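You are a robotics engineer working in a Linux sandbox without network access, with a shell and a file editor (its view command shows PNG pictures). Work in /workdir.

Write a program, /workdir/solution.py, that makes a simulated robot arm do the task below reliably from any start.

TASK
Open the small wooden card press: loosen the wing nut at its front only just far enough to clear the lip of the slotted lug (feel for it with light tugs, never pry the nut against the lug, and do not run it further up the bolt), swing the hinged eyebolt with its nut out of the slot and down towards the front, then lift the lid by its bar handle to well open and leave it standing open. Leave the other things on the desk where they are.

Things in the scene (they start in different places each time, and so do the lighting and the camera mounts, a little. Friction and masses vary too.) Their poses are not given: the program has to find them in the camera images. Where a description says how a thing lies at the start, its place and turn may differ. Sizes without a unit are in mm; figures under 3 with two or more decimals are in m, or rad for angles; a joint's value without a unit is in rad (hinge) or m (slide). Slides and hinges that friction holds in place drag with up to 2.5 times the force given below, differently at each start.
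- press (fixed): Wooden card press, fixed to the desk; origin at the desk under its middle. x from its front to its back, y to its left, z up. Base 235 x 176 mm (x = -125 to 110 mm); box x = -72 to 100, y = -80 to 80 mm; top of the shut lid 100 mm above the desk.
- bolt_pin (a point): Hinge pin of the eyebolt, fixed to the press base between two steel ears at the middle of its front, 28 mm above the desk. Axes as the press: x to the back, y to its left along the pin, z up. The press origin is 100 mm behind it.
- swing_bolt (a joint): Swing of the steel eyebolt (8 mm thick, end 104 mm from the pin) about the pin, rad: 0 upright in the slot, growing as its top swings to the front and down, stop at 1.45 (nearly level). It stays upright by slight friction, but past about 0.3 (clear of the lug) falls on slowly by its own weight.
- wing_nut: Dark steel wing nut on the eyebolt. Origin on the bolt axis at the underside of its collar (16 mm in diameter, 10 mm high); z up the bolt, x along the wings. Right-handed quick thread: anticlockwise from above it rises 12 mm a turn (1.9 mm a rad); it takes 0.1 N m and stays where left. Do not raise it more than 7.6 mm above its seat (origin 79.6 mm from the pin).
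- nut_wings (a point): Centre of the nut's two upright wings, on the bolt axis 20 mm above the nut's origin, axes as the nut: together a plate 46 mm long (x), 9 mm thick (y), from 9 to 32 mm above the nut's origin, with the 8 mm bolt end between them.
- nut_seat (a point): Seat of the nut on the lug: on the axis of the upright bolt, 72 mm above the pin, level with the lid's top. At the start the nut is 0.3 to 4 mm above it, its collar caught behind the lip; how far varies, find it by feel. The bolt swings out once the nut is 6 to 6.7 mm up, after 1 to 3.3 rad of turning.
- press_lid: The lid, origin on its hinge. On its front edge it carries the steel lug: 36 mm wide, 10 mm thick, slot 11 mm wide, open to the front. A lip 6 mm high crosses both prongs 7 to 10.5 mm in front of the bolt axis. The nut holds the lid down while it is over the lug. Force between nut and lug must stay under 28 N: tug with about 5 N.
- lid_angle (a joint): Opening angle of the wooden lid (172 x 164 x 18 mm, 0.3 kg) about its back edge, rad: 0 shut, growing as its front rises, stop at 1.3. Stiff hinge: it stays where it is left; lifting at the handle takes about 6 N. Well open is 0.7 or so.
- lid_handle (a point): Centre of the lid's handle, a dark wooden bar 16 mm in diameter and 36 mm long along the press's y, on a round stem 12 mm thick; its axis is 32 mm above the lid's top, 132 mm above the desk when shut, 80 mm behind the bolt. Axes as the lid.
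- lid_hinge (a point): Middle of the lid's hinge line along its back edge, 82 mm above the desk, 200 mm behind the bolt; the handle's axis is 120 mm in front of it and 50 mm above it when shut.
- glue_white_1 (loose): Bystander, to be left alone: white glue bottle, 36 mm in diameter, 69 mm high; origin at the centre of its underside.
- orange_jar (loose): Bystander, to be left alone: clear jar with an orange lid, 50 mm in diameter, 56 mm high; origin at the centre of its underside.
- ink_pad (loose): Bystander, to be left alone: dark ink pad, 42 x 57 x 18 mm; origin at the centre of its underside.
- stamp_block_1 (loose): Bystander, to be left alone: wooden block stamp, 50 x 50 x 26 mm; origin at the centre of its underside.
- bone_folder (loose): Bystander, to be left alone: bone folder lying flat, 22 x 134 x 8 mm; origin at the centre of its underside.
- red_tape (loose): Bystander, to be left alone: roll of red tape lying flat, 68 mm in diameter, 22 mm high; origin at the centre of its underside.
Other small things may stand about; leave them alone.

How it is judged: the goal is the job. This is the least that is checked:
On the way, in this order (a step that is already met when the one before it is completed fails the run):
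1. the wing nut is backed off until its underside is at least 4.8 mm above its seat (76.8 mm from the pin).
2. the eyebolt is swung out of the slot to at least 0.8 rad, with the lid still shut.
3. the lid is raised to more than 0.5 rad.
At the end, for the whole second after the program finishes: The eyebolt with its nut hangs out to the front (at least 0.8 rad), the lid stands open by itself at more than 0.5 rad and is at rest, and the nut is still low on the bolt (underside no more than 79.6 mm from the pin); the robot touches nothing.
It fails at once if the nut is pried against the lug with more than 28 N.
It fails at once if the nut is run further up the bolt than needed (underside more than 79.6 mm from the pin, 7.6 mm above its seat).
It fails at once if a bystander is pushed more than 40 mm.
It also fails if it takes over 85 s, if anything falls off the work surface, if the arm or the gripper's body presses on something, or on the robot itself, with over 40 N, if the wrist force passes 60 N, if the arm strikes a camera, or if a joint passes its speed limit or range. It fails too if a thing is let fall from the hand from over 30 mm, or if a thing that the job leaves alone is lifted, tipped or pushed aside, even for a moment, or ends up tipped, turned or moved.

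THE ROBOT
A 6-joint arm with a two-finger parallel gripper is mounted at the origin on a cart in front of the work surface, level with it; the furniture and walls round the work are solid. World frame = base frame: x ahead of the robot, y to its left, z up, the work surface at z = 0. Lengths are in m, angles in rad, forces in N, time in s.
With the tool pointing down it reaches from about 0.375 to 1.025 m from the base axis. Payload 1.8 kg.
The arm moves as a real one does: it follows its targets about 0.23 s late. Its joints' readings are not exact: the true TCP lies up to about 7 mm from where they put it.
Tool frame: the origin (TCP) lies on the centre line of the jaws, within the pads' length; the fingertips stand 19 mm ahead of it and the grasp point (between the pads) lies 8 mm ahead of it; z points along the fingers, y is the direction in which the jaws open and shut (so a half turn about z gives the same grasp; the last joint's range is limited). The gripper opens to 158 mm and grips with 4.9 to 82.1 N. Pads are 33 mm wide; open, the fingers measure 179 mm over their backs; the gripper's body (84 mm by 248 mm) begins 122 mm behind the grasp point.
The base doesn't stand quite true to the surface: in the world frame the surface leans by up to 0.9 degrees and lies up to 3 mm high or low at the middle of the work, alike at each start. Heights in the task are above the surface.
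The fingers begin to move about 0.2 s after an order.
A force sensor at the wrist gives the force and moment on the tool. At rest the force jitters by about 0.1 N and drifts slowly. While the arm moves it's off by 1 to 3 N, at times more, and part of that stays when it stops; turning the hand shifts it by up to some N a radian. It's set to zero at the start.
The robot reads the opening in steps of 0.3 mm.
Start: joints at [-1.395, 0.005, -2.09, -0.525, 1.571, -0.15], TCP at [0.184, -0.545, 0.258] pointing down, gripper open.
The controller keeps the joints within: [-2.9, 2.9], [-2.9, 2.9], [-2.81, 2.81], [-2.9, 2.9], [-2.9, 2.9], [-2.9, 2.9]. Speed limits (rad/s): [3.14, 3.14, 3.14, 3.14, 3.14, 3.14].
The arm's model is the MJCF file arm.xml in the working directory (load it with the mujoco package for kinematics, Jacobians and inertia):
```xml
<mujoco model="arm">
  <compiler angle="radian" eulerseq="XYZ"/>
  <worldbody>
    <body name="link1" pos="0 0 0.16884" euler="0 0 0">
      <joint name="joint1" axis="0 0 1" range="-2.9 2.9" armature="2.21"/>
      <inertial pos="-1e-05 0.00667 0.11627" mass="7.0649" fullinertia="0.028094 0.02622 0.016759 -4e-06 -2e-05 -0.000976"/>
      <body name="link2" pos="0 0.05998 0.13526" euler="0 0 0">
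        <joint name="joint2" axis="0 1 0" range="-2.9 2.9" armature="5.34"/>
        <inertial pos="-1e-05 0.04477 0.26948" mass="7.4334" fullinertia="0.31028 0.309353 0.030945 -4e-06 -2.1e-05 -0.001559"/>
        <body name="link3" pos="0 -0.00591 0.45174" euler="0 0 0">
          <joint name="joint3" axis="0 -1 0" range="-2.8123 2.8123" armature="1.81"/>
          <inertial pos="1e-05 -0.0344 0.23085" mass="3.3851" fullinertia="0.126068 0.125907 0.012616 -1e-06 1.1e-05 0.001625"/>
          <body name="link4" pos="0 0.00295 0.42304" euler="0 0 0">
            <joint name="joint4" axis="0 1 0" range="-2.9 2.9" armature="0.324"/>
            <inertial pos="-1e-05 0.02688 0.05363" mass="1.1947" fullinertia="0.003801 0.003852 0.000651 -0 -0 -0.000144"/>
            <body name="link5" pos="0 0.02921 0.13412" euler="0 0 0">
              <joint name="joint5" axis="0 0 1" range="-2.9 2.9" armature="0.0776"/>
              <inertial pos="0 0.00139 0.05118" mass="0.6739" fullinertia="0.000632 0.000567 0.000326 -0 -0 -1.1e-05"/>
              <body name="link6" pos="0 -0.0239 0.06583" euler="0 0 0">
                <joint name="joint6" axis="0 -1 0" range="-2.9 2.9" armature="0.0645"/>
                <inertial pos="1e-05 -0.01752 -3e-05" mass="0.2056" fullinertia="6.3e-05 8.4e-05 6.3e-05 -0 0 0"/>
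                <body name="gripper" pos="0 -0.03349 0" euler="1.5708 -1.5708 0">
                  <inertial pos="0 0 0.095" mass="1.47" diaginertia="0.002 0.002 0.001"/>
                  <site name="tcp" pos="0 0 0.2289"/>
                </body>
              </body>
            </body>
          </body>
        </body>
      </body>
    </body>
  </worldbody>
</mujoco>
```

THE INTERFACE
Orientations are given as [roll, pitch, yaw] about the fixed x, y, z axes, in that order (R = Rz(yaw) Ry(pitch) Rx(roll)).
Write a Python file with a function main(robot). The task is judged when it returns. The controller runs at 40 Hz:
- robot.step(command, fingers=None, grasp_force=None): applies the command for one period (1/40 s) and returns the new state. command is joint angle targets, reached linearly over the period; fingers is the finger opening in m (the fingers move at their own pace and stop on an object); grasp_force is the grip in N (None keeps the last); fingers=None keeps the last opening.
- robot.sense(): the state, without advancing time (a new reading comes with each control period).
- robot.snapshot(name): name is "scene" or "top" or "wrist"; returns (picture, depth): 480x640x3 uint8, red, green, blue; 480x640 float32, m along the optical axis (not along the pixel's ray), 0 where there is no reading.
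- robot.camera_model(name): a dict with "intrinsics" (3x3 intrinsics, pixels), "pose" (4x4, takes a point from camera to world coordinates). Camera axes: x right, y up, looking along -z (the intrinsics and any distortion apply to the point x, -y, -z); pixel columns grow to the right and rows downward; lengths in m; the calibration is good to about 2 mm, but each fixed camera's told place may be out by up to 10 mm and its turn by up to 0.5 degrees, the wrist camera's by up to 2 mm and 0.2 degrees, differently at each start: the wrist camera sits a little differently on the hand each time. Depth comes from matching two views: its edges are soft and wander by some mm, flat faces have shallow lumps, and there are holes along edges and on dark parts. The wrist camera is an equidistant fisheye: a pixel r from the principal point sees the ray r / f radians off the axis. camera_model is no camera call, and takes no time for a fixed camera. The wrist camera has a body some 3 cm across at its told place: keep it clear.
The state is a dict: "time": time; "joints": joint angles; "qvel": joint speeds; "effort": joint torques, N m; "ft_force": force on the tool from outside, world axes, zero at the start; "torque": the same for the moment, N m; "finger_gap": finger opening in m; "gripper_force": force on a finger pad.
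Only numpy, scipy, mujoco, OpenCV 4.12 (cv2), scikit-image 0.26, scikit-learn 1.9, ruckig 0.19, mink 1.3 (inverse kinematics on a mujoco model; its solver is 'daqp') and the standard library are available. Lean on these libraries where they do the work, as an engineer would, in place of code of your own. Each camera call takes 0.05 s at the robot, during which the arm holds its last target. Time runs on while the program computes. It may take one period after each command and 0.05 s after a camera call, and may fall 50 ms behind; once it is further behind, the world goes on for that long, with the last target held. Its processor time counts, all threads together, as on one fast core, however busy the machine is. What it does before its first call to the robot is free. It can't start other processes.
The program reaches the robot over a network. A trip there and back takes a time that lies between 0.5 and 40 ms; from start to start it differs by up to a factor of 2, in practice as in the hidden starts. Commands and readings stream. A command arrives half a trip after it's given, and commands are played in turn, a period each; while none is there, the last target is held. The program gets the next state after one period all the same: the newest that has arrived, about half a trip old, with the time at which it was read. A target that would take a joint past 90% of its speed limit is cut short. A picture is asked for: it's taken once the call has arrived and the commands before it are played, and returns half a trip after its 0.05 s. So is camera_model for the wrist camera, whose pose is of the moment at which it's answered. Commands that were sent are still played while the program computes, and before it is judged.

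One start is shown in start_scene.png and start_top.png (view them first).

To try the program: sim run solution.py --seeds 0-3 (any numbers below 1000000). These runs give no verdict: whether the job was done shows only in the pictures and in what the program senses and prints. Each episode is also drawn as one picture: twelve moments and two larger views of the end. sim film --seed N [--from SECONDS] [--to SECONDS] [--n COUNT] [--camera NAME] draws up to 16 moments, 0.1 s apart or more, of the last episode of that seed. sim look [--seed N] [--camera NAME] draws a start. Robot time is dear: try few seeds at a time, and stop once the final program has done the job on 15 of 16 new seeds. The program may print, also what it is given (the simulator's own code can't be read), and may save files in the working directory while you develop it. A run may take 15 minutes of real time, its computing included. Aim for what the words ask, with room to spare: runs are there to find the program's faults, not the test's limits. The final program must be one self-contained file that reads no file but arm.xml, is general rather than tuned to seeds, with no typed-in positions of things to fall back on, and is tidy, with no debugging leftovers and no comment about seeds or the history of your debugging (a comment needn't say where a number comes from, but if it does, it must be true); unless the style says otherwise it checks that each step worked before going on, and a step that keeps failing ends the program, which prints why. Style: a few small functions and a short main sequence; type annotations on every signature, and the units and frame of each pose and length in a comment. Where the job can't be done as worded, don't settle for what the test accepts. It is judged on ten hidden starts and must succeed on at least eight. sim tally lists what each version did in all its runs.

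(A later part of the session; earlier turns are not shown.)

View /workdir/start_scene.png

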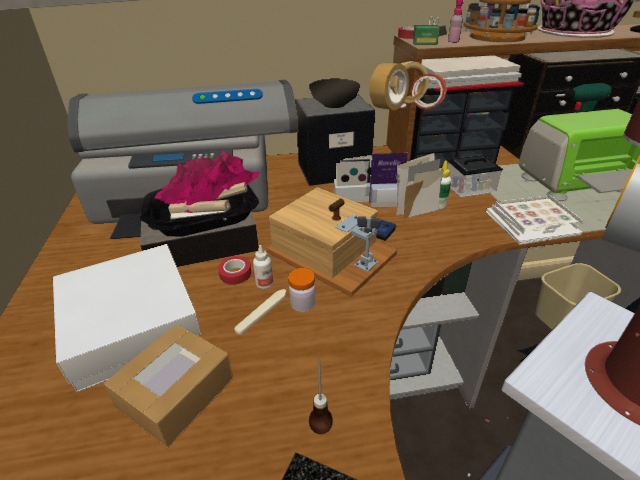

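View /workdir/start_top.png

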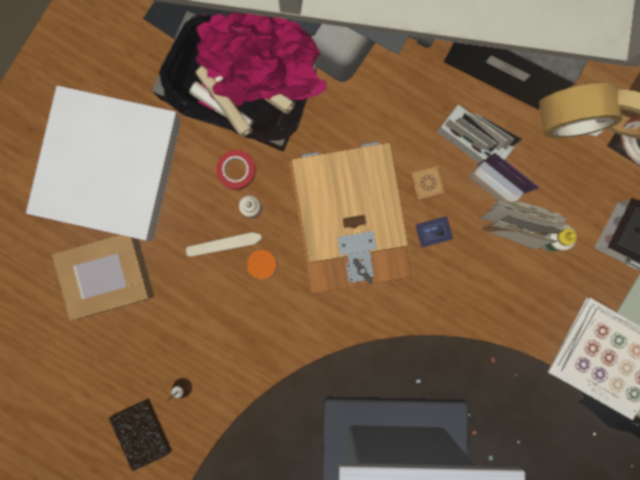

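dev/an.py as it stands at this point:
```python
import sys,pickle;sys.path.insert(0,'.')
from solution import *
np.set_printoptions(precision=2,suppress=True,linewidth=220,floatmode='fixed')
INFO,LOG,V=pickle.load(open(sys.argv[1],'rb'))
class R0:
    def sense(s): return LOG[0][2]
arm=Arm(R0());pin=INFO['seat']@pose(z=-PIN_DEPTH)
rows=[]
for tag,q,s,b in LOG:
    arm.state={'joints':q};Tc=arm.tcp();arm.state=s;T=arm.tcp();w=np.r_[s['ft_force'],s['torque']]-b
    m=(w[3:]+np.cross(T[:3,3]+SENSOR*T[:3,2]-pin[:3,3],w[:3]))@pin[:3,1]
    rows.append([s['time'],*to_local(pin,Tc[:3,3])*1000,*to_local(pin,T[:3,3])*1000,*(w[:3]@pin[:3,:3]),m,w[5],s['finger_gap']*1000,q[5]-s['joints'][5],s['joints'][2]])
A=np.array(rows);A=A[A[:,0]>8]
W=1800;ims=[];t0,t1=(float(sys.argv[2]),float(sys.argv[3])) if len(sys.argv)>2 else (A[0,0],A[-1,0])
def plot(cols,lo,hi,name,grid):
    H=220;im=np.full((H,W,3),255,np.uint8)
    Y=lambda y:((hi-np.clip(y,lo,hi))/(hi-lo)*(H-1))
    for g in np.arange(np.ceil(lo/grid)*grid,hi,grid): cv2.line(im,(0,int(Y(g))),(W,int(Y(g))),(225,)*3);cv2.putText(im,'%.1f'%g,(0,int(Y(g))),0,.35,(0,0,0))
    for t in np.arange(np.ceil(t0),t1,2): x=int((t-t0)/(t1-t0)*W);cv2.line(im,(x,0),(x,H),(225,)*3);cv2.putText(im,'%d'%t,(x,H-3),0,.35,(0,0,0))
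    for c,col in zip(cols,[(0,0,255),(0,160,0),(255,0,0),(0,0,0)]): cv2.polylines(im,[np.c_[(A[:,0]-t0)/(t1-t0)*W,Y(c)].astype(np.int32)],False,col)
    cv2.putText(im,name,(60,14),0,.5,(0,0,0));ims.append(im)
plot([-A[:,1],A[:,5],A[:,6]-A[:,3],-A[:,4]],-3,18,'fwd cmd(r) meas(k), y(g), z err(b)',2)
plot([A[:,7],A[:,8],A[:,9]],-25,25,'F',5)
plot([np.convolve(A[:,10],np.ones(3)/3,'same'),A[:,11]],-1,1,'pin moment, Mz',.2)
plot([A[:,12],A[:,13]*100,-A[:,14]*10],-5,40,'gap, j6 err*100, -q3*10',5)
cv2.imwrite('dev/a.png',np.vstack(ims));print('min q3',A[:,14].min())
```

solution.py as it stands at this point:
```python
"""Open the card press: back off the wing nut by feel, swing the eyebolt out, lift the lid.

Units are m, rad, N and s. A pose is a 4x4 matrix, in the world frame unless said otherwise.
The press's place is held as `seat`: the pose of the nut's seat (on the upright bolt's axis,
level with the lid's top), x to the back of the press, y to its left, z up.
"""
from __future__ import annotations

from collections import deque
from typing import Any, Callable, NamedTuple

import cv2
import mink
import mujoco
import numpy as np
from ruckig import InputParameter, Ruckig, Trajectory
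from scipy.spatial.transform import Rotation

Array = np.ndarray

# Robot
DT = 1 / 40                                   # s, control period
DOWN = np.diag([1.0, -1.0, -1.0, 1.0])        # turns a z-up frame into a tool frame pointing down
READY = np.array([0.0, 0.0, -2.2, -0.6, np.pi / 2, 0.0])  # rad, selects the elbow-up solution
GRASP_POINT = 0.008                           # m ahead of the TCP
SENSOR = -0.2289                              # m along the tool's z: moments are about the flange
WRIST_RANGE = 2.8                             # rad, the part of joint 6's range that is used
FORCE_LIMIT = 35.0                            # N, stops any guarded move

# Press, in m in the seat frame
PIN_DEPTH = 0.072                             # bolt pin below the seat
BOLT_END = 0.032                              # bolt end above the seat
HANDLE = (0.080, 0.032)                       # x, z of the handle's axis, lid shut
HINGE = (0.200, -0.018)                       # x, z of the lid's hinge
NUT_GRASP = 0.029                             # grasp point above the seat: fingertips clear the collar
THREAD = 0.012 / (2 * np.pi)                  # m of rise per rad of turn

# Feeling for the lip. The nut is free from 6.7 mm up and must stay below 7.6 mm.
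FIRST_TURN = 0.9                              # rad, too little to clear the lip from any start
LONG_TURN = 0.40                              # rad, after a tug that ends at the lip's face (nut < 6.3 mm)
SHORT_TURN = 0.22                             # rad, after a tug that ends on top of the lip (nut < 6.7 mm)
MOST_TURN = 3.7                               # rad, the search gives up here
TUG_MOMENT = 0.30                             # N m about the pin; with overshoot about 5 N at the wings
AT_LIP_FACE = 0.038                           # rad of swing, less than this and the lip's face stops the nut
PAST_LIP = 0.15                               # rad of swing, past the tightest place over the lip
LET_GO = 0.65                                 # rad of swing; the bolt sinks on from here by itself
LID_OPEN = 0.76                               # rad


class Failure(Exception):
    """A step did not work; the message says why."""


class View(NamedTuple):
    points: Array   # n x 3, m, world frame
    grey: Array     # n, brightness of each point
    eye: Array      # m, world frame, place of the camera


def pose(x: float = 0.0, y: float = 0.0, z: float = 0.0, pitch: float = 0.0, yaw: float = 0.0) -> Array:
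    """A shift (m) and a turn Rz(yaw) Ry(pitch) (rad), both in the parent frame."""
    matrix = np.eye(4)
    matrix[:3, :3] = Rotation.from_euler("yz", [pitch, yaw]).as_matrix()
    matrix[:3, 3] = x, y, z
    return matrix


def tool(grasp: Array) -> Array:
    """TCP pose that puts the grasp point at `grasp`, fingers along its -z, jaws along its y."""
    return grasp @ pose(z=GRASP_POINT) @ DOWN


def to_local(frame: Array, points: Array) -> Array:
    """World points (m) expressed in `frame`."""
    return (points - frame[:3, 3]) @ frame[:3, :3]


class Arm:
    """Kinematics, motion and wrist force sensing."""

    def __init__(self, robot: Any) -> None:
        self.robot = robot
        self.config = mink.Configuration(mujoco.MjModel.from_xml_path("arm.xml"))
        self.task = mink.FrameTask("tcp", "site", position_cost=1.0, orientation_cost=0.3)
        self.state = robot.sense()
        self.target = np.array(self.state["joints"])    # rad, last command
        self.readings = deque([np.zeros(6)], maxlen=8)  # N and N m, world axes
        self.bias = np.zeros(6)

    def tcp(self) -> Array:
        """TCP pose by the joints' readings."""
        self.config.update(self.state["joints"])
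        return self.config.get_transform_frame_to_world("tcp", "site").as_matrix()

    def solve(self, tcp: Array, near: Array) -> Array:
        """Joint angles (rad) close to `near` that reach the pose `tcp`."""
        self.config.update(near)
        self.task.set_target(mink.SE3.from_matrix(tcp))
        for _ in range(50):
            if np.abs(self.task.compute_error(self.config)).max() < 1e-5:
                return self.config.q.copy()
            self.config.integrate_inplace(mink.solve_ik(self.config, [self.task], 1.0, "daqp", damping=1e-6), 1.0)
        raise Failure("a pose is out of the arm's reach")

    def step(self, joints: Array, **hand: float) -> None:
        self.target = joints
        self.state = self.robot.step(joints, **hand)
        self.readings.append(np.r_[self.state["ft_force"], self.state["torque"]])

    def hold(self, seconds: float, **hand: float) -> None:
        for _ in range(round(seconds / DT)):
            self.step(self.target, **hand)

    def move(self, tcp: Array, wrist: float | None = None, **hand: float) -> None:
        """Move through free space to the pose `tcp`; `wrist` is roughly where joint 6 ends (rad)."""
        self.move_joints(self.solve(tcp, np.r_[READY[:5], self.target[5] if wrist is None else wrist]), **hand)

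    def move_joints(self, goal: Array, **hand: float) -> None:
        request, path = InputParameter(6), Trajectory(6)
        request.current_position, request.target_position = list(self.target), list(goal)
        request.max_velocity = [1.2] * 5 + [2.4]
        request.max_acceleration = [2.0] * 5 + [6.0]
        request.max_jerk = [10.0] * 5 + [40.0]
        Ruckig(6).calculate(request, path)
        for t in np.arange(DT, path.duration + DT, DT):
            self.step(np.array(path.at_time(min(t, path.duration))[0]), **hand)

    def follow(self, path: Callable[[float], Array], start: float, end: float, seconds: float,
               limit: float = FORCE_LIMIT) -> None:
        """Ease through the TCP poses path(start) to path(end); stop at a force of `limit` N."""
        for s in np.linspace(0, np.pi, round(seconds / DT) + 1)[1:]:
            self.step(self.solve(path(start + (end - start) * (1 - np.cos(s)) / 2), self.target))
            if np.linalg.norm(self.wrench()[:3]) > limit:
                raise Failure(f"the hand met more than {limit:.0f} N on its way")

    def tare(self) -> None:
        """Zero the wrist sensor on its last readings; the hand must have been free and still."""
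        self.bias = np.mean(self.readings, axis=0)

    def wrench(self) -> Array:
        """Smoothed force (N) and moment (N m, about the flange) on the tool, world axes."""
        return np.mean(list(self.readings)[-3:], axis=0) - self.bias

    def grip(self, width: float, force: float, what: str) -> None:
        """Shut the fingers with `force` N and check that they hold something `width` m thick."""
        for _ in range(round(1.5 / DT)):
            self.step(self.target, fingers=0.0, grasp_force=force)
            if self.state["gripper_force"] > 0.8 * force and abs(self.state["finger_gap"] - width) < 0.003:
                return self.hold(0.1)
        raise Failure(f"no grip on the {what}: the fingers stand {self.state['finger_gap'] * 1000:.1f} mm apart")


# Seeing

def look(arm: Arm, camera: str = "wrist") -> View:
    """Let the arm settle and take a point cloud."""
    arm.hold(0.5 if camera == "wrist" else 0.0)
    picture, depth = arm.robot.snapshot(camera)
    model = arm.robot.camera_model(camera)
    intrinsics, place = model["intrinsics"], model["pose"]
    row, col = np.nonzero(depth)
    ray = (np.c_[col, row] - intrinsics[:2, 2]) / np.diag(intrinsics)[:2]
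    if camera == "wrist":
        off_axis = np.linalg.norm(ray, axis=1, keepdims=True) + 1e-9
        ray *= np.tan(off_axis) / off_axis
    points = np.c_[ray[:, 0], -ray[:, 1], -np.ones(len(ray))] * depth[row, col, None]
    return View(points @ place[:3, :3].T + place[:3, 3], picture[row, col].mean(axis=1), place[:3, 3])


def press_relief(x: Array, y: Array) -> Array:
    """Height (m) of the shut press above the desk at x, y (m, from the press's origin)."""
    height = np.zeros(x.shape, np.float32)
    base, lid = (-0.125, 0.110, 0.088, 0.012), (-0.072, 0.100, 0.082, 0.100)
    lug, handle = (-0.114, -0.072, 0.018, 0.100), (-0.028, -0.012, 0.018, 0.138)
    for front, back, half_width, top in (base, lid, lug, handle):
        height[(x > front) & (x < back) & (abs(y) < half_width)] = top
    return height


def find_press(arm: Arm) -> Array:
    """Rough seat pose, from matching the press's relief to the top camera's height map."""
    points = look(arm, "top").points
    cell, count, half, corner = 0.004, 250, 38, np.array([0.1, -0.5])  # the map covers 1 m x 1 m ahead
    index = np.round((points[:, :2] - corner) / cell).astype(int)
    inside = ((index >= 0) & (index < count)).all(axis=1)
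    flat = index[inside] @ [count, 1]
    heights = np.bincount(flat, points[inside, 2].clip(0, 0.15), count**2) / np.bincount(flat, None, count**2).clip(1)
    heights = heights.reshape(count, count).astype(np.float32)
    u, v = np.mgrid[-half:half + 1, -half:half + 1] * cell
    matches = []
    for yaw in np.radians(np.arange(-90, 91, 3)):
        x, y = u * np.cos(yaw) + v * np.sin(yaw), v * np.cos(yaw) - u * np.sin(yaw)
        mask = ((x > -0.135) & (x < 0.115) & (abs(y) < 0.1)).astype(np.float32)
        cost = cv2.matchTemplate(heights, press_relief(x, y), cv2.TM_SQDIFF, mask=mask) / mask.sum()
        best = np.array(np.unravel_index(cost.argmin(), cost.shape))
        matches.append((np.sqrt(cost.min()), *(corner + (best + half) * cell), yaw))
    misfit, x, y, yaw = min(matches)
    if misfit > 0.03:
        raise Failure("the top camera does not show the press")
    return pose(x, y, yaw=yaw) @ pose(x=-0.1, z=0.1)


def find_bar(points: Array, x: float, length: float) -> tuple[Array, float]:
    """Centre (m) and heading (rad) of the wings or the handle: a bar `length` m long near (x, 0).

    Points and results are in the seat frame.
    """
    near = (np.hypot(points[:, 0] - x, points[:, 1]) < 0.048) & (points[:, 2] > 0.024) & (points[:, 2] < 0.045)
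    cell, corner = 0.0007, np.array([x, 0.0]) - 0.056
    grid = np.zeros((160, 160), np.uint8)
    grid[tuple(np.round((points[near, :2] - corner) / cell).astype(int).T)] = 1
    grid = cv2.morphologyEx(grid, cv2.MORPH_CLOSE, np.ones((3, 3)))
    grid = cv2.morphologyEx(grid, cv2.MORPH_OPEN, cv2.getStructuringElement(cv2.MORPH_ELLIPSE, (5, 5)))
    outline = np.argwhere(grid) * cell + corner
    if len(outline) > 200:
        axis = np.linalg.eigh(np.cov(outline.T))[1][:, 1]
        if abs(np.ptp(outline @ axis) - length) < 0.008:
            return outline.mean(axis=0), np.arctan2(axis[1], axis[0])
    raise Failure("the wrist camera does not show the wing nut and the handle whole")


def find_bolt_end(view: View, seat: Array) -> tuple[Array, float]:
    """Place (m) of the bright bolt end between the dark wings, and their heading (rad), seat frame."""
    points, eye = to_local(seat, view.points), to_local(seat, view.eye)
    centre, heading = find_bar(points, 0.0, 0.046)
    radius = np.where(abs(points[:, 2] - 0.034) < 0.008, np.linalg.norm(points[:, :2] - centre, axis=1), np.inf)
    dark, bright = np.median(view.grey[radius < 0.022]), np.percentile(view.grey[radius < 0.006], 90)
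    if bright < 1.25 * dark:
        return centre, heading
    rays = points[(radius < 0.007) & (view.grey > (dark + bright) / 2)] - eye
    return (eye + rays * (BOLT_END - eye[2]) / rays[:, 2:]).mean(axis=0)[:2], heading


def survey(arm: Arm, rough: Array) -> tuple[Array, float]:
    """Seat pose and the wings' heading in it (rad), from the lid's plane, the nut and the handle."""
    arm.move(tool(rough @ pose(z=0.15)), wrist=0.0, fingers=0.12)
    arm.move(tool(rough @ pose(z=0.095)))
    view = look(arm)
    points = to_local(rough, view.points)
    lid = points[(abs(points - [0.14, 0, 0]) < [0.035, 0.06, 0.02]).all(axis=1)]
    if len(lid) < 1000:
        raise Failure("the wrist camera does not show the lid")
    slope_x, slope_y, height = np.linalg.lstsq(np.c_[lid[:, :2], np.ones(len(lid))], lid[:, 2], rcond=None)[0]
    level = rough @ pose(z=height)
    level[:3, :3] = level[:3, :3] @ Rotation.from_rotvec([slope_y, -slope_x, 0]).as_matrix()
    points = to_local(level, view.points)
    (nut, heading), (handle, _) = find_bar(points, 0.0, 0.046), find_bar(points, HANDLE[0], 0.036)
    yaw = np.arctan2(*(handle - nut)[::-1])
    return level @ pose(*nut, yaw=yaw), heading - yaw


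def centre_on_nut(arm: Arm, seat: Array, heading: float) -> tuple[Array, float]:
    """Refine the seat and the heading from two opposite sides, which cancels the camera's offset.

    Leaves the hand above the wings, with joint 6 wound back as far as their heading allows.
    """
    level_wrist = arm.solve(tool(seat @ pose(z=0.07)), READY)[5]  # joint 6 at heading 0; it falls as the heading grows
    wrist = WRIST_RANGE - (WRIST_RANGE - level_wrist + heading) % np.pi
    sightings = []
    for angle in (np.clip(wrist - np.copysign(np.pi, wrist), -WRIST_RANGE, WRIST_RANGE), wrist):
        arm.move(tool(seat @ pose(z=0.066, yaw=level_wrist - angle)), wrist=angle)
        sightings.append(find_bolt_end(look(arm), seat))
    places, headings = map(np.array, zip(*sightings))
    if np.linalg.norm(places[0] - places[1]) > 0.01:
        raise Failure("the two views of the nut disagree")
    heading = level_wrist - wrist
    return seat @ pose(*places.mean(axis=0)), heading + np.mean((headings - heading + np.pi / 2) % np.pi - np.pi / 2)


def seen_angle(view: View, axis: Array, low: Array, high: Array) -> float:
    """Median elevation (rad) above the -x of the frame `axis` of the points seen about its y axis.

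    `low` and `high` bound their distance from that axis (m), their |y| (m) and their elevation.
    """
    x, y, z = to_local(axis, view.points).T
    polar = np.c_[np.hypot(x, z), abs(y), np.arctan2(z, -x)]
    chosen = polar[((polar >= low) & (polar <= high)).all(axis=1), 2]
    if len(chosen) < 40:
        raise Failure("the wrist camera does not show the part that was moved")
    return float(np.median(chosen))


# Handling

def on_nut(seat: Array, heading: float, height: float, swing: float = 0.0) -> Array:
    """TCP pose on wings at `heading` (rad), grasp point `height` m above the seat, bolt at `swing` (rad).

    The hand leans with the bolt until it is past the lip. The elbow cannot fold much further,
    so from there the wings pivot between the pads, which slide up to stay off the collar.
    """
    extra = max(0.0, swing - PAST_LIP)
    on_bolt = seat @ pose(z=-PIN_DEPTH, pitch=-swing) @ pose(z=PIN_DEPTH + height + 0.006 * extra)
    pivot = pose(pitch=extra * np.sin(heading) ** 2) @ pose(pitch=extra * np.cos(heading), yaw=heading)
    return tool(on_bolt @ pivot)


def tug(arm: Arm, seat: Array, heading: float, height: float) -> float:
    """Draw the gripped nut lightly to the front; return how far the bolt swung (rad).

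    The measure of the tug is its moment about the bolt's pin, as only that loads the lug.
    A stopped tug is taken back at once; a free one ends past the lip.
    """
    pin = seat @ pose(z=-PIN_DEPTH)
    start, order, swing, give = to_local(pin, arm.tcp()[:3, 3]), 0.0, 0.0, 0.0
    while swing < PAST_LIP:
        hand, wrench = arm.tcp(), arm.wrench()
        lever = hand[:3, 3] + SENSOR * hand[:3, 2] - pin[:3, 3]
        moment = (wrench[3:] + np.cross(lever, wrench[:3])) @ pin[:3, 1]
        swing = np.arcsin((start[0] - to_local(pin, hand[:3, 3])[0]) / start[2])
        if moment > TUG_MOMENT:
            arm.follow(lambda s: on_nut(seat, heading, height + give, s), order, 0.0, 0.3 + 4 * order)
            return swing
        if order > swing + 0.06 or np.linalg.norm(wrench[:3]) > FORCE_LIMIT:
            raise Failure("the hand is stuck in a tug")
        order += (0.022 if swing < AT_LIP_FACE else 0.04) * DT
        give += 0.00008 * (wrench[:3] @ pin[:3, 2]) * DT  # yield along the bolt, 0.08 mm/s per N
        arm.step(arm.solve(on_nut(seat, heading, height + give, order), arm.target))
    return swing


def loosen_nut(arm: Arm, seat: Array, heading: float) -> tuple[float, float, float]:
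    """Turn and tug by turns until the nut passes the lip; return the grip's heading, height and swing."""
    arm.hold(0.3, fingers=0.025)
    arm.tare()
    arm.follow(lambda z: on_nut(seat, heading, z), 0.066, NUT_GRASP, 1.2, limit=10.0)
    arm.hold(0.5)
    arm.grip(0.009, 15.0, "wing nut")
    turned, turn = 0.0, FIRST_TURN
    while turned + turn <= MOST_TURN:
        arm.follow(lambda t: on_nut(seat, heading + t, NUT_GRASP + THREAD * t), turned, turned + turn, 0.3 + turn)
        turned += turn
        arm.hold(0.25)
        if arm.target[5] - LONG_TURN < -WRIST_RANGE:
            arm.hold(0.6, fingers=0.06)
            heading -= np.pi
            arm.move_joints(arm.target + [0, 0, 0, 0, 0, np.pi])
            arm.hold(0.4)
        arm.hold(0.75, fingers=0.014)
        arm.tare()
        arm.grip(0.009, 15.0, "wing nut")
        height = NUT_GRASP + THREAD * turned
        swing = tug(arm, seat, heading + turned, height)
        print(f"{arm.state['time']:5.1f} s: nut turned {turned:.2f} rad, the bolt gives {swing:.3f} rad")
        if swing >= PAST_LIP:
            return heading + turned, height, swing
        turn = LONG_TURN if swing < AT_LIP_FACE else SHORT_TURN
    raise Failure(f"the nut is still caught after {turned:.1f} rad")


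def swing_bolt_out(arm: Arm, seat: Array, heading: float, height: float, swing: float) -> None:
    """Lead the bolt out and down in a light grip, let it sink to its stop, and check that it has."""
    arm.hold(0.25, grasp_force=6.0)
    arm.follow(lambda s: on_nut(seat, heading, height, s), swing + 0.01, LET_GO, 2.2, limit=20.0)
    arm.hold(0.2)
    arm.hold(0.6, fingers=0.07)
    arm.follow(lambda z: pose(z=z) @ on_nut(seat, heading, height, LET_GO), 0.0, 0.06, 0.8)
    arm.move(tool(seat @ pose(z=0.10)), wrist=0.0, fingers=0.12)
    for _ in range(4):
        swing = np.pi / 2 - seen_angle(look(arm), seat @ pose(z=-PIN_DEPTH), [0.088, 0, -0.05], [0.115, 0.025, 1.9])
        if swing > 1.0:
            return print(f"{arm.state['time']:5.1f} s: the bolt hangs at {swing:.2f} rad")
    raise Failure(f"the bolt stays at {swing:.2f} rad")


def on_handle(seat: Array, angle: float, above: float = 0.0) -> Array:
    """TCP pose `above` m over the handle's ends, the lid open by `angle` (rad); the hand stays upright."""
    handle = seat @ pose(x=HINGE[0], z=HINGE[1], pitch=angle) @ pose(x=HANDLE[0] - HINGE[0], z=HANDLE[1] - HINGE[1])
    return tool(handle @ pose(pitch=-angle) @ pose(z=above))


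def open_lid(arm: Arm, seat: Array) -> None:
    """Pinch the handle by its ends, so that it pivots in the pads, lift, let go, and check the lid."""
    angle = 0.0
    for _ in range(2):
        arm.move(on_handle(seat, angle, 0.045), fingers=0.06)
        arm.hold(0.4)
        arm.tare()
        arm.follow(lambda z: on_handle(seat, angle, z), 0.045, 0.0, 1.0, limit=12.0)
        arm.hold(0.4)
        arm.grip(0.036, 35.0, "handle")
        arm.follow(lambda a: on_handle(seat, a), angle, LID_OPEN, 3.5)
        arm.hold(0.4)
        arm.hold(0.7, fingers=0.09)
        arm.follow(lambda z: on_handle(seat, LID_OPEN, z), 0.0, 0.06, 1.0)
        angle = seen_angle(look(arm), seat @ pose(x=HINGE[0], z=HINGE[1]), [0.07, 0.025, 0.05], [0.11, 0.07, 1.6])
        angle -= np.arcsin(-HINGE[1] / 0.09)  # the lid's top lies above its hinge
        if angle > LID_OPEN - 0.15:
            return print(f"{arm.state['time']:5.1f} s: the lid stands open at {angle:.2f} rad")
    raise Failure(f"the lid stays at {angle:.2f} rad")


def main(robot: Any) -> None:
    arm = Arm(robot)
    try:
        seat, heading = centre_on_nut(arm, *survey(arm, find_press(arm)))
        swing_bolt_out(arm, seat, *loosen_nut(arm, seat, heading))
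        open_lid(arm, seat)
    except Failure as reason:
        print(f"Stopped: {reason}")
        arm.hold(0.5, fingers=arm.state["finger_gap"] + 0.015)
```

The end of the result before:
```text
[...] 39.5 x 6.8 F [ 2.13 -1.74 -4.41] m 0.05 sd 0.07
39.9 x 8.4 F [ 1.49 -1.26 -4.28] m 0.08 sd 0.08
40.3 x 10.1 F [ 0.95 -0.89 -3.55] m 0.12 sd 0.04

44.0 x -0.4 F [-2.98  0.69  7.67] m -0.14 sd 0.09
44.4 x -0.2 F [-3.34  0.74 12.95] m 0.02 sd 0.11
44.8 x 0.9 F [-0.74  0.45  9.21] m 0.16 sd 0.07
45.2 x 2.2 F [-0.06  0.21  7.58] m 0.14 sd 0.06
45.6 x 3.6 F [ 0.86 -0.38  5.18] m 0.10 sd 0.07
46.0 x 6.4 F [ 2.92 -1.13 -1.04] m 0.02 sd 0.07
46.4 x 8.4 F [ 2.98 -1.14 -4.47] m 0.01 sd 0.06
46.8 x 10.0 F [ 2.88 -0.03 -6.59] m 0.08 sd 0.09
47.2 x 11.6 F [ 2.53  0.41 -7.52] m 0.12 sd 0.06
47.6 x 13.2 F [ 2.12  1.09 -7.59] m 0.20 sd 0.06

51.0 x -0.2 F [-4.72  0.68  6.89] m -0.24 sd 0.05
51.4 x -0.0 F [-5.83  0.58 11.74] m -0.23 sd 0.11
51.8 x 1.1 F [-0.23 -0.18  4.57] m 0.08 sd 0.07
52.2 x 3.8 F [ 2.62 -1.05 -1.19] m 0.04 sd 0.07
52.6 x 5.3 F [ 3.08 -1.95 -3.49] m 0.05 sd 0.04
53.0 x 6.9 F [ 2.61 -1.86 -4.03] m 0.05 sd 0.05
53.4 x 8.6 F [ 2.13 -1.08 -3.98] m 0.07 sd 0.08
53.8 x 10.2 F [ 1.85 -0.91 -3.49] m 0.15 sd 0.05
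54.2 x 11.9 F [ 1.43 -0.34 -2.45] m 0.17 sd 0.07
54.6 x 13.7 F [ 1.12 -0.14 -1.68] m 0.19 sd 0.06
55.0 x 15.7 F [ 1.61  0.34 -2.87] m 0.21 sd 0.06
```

```bash
cd /workdir; rm dev/r_*; cat > dev/ed.py <<'E'
s=open('solution.py').read()
def rep(a,b):
    global s
    assert s.count(a)==1,a
    s=s.replace(a,b)
def between(a,b,new):
    global s
    i=s.index(a);j=s.index(b,i);s=s[:i]+new+s[j:]
rep('''FORCE_LIMIT = 35.0                            # N, stops any guarded move
''','''FORCE_LIMIT = 42.0                            # N, stops any guarded move
YIELD = 0.00015                               # m/s per N, how the hand gives way along a held lever
''')
between('LONG_TURN =','TUG_MOMENT','''LONG_TURN = 0.35                              # rad, after a tug that ends at the lip's face
SHORT_TURN = 0.20                             # rad, after a tug that ends with the collar on the lip
MOST_SHORT_TURNS = 2                          # these free a collar that is on the lip
MOST_TURN = 3.7                               # rad, the search gives up here
NUT_GRIP, SWING_GRIP, LID_GRIP = 11.0, 6.0, 35.0  # N
''')
rep('''        self.bias = np.zeros(6)
''','''        self.bias = np.zeros(6)
        self.pivot: Array | None = None                 # m, world frame, pivot of the lever that is held
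        self.give = 0.0                                 # m the hand has yielded away from that pivot
''')
between('    def follow(','    def tare','''    def track(self, tcp: Array, limit: float = FORCE_LIMIT) -> None:
        """One step to the pose `tcp`, yielding along a held lever; stop at a force of `limit` N."""
        force, tcp = self.wrench()[:3], tcp.copy()
        if np.linalg.norm(force) > limit:
            raise Failure(f"the hand met more than {limit:.0f} N on its way")
        if self.pivot is not None:
            outward = (tcp[:3, 3] - self.pivot) / np.linalg.norm(tcp[:3, 3] - self.pivot)
            self.give = np.clip(self.give + YIELD * (force @ outward) * DT, -0.004, 0.004)
            tcp[:3, 3] += self.give * outward
        self.step(self.solve(tcp, self.target))

    def follow(self, path: Callable[[float], Array], start: float, end: float, seconds: float,
               limit: float = FORCE_LIMIT) -> None:
        """Ease through the TCP poses path(start) to path(end), then let the arm catch up."""
        for s in np.r_[np.linspace(0, np.pi, round(seconds / DT) + 1)[1:], [np.pi] * 8]:
            self.track(path(start + (end - start) * (1 - np.cos(s)) / 2), limit)

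''')
rep('[-3:]','[-4:]')
rep('''force: float, what: str) -> None:
        """Shut the fingers with `force` N and check that they hold something `width` m thick."""
''','''force: float, pivot: Array, what: str) -> None:
        """Shut the fingers with `force` N on a lever with its pivot at the pose `pivot`; it must be `width` m thick."""
        self.pivot, self.give = pivot[:3, 3], 0.0
''')
rep('''mm apart")
''','''mm apart")

    def release(self, width: float, seconds: float) -> None:
        """Open the fingers to `width` m and wait."""
        self.pivot = None
        self.hold(seconds, fingers=width)
''')
between('    The hand leans with','def swing_bolt_out','''    The elbow cannot fold far enough for the hand to lean with the bolt. So the pads stay flat
    on the wings but let them pivot, and slide up a little to stay off the collar.
    """
    on_bolt = seat @ pose(z=-PIN_DEPTH, pitch=-swing) @ pose(z=PIN_DEPTH + height + 0.012 * swing**2)
    return tool(on_bolt @ pose(pitch=swing * np.cos(heading), yaw=heading))


def tug(arm: Arm, seat: Array, heading: float, height: float) -> float:
    """Take a fresh grip and draw the nut lightly to the front; return how far the bolt swung (rad).

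    The measure of the tug is its moment about the bolt's pin, as only that loads the lug.
    A stopped tug is taken back at once; a free one ends past the lip.
    """
    pin = seat @ pose(z=-PIN_DEPTH)
    arm.release(0.018, 0.8)
    arm.tare()
    arm.grip(0.009, NUT_GRIP, pin, "wing nut")
    start, order, swing = to_local(pin, arm.tcp()[:3, 3])[0], 0.0, 0.0
    while swing < PAST_LIP:
        hand, wrench = arm.tcp(), arm.wrench()
        lever = hand[:3, 3] + SENSOR * hand[:3, 2] - pin[:3, 3]
        swing = (start - to_local(pin, hand[:3, 3])[0]) / (PIN_DEPTH + height)
        if (wrench[3:] + np.cross(lever, wrench[:3])) @ pin[:3, 1] > TUG_MOMENT:
            arm.follow(lambda s: on_nut(seat, heading, height, s), order, 0.0, 0.15 + 4 * order)
            break
        if order > swing + 0.08:
            raise Failure("the hand does not move in a tug")
        order += (0.022 if swing < AT_LIP_FACE else 0.035) * DT
        arm.track(on_nut(seat, heading, height, order))
    return swing


def rewind_wrist(arm: Arm) -> None:
    """Let go of the wings and turn the hand half a turn back."""
    arm.release(0.06, 0.6)
    arm.move_joints(arm.target + [0, 0, 0, 0, 0, np.pi])
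    arm.hold(0.4)


def loosen_nut(arm: Arm, seat: Array, heading: float) -> tuple[float, float]:
    """Turn and tug by turns until the nut passes the lip; return the grip's heading (rad) and height (m)."""
    arm.hold(0.3, fingers=0.025)
    arm.tare()
    arm.follow(lambda z: on_nut(seat, heading, z), 0.066, NUT_GRASP, 1.2, limit=10.0)
    arm.hold(0.3)
    arm.grip(0.009, NUT_GRIP, seat @ pose(z=-PIN_DEPTH), "wing nut")
    turned, turn, stops_on_lip = 0.0, FIRST_TURN, 0
    while turned + turn <= MOST_TURN and stops_on_lip <= MOST_SHORT_TURNS + 1:
        arm.follow(lambda t: on_nut(seat, heading + t, NUT_GRASP + THREAD * t), turned, turned + turn, 0.25 + 1.2 * turn)
        turned += turn
        if arm.target[5] - LONG_TURN < -WRIST_RANGE:
            rewind_wrist(arm)
            heading -= np.pi
        height = NUT_GRASP + THREAD * turned
        swing = tug(arm, seat, heading + turned, height)
        report(arm, f"nut turned {turned:.2f} rad, the bolt gives {swing:.3f} rad")
        if swing >= PAST_LIP:
            return heading + turned, height
        stops_on_lip += bool(swing > AT_LIP_FACE or stops_on_lip)
        turn = LONG_TURN if not stops_on_lip else SHORT_TURN if stops_on_lip <= MOST_SHORT_TURNS else 0.0
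    raise Failure(f"the nut is still caught after {turned:.1f} rad, and may not be turned further")


''')
rep('height: float, swing: float) -> None:','height: float) -> None:')
rep('grasp_force=6.0','grasp_force=SWING_GRIP')
rep('''swing + 0.01, LET_GO, 2.2, limit=20.0)
    arm.hold(0.2)
    arm.hold(0.6, fingers=0.07)''','''PAST_LIP + 0.01, LET_GO, 2.2, limit=20.0)
    arm.release(0.07, 0.6)''')
rep('''0.06, 0.8)''','''0.06, 0.7)''')
rep('''return print(f"{arm.state['time']:5.1f} s: the bolt''','''return report(arm, f"the bolt''')
rep('''return print(f"{arm.state['time']:5.1f} s: the lid''','''return report(arm, f"the lid''')
rep('''    angle = 0.0
''','''    hinge, angle = seat @ pose(x=HINGE[0], z=HINGE[1]), 0.0
''')
rep('''        arm.hold(0.4)
        arm.grip(0.036, 35.0, "handle")''','''        arm.hold(0.2)
        arm.grip(0.036, LID_GRIP, hinge, "handle")''')
rep('''        arm.hold(0.4)
        arm.hold(0.7, fingers=0.09)''','''        arm.hold(0.2)
        arm.release(0.09, 0.7)''')
rep('look(arm), seat @ pose(x=HINGE[0], z=HINGE[1]),','look(arm), hinge,')
rep('''# Seeing
''','''def report(arm: Arm, news: str) -> None:
    print(f"{arm.state['time']:5.1f} s: {news}")


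# Seeing
''')
rep('''arm.hold(0.5, fingers=arm.state["finger_gap"] + 0.015)''','''arm.release(min(arm.state["finger_gap"] + 0.015, 0.158), 0.5)''')
open('solution.py','w').write(s)
E
python3 dev/ed.py; sed -i 's/np.ones(3)\/3/np.ones(4)\/4/' dev/an.py; cat solution.py dev/tail.py > dev/d.py; sim run dev/d.py --seeds 1-2; for f in dev/r_*; do python3 dev/an.py $f; cp dev/a.png ${f%.pkl}.png; done; python3 -c "
import cv2,glob,numpy as np
cv2.imwrite('dev/a.png',np.vstack([cv2.imread(f) for f in sorted(glob.glob('dev/r_*.png'))]))"
```

View /workdir/dev/a.png

```text
seed 1: ran (54.63 s, 0.53 s of it while the program computed)
  peaks (forces smoothed over 0.04 s; joint_speed as a share of its limit): {'wrist_N': 23.38, 'joint_speed': 0.76}
  printed:
    seat [0.4367 0.143  0.1051] heading 1.0797740374358695 q6 2.017405954536984
     15.8 s: nut turned 0.90 rad, the bolt gives 0.029 rad
     20.4 s: nut turned 1.25 rad, the bolt gives 0.032 rad
     25.3 s: nut turned 1.60 rad, the bolt gives 0.032 rad
     30.9 s: nut turned 1.95 rad, the bolt gives 0.062 rad
     38.0 s: nut turned 2.15 rad, the bolt gives 0.151 rad
     43.5 s: the bolt hangs at 1.24 rad
     53.1 s: the lid stands open at 0.69 rad
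seed 2: ran (67.85 s, 0.52 s of it while the program computed)
  peaks (forces smoothed over 0.04 s; joint_speed as a share of its limit): {'wrist_N': 23.36, 'joint_speed': 0.76}
  printed:
    seat [0.4664 0.1476 0.1043] heading 0.37754793739334197 q6 -0.04236833336985127
     16.5 s: nut turned 0.90 rad, the bolt gives 0.029 rad
     21.4 s: nut turned 1.25 rad, the bolt gives 0.028 rad
     26.1 s: nut turned 1.60 rad, the bolt gives 0.029 rad
     30.7 s: nut turned 1.95 rad, the bolt gives 0.028 rad
     35.3 s: nut turned 2.30 rad, the bolt gives 0.036 rad
     44.2 s: nut turned 2.65 rad, the bolt gives 0.078 rad
     51.4 s: nut turned 2.85 rad, the bolt gives 0.151 rad
     56.8 s: the bolt hangs at 1.25 rad
     66.3 s: the lid stands open at 0.68 rad
seed 1 drawn, picture: /workdir/pics/film_12_1.png
seed 2 drawn, picture: /workdir/pics/film_12_2.png
2 run
min q3 -2.6621239407181405
min q3 -2.5606336512978576
```

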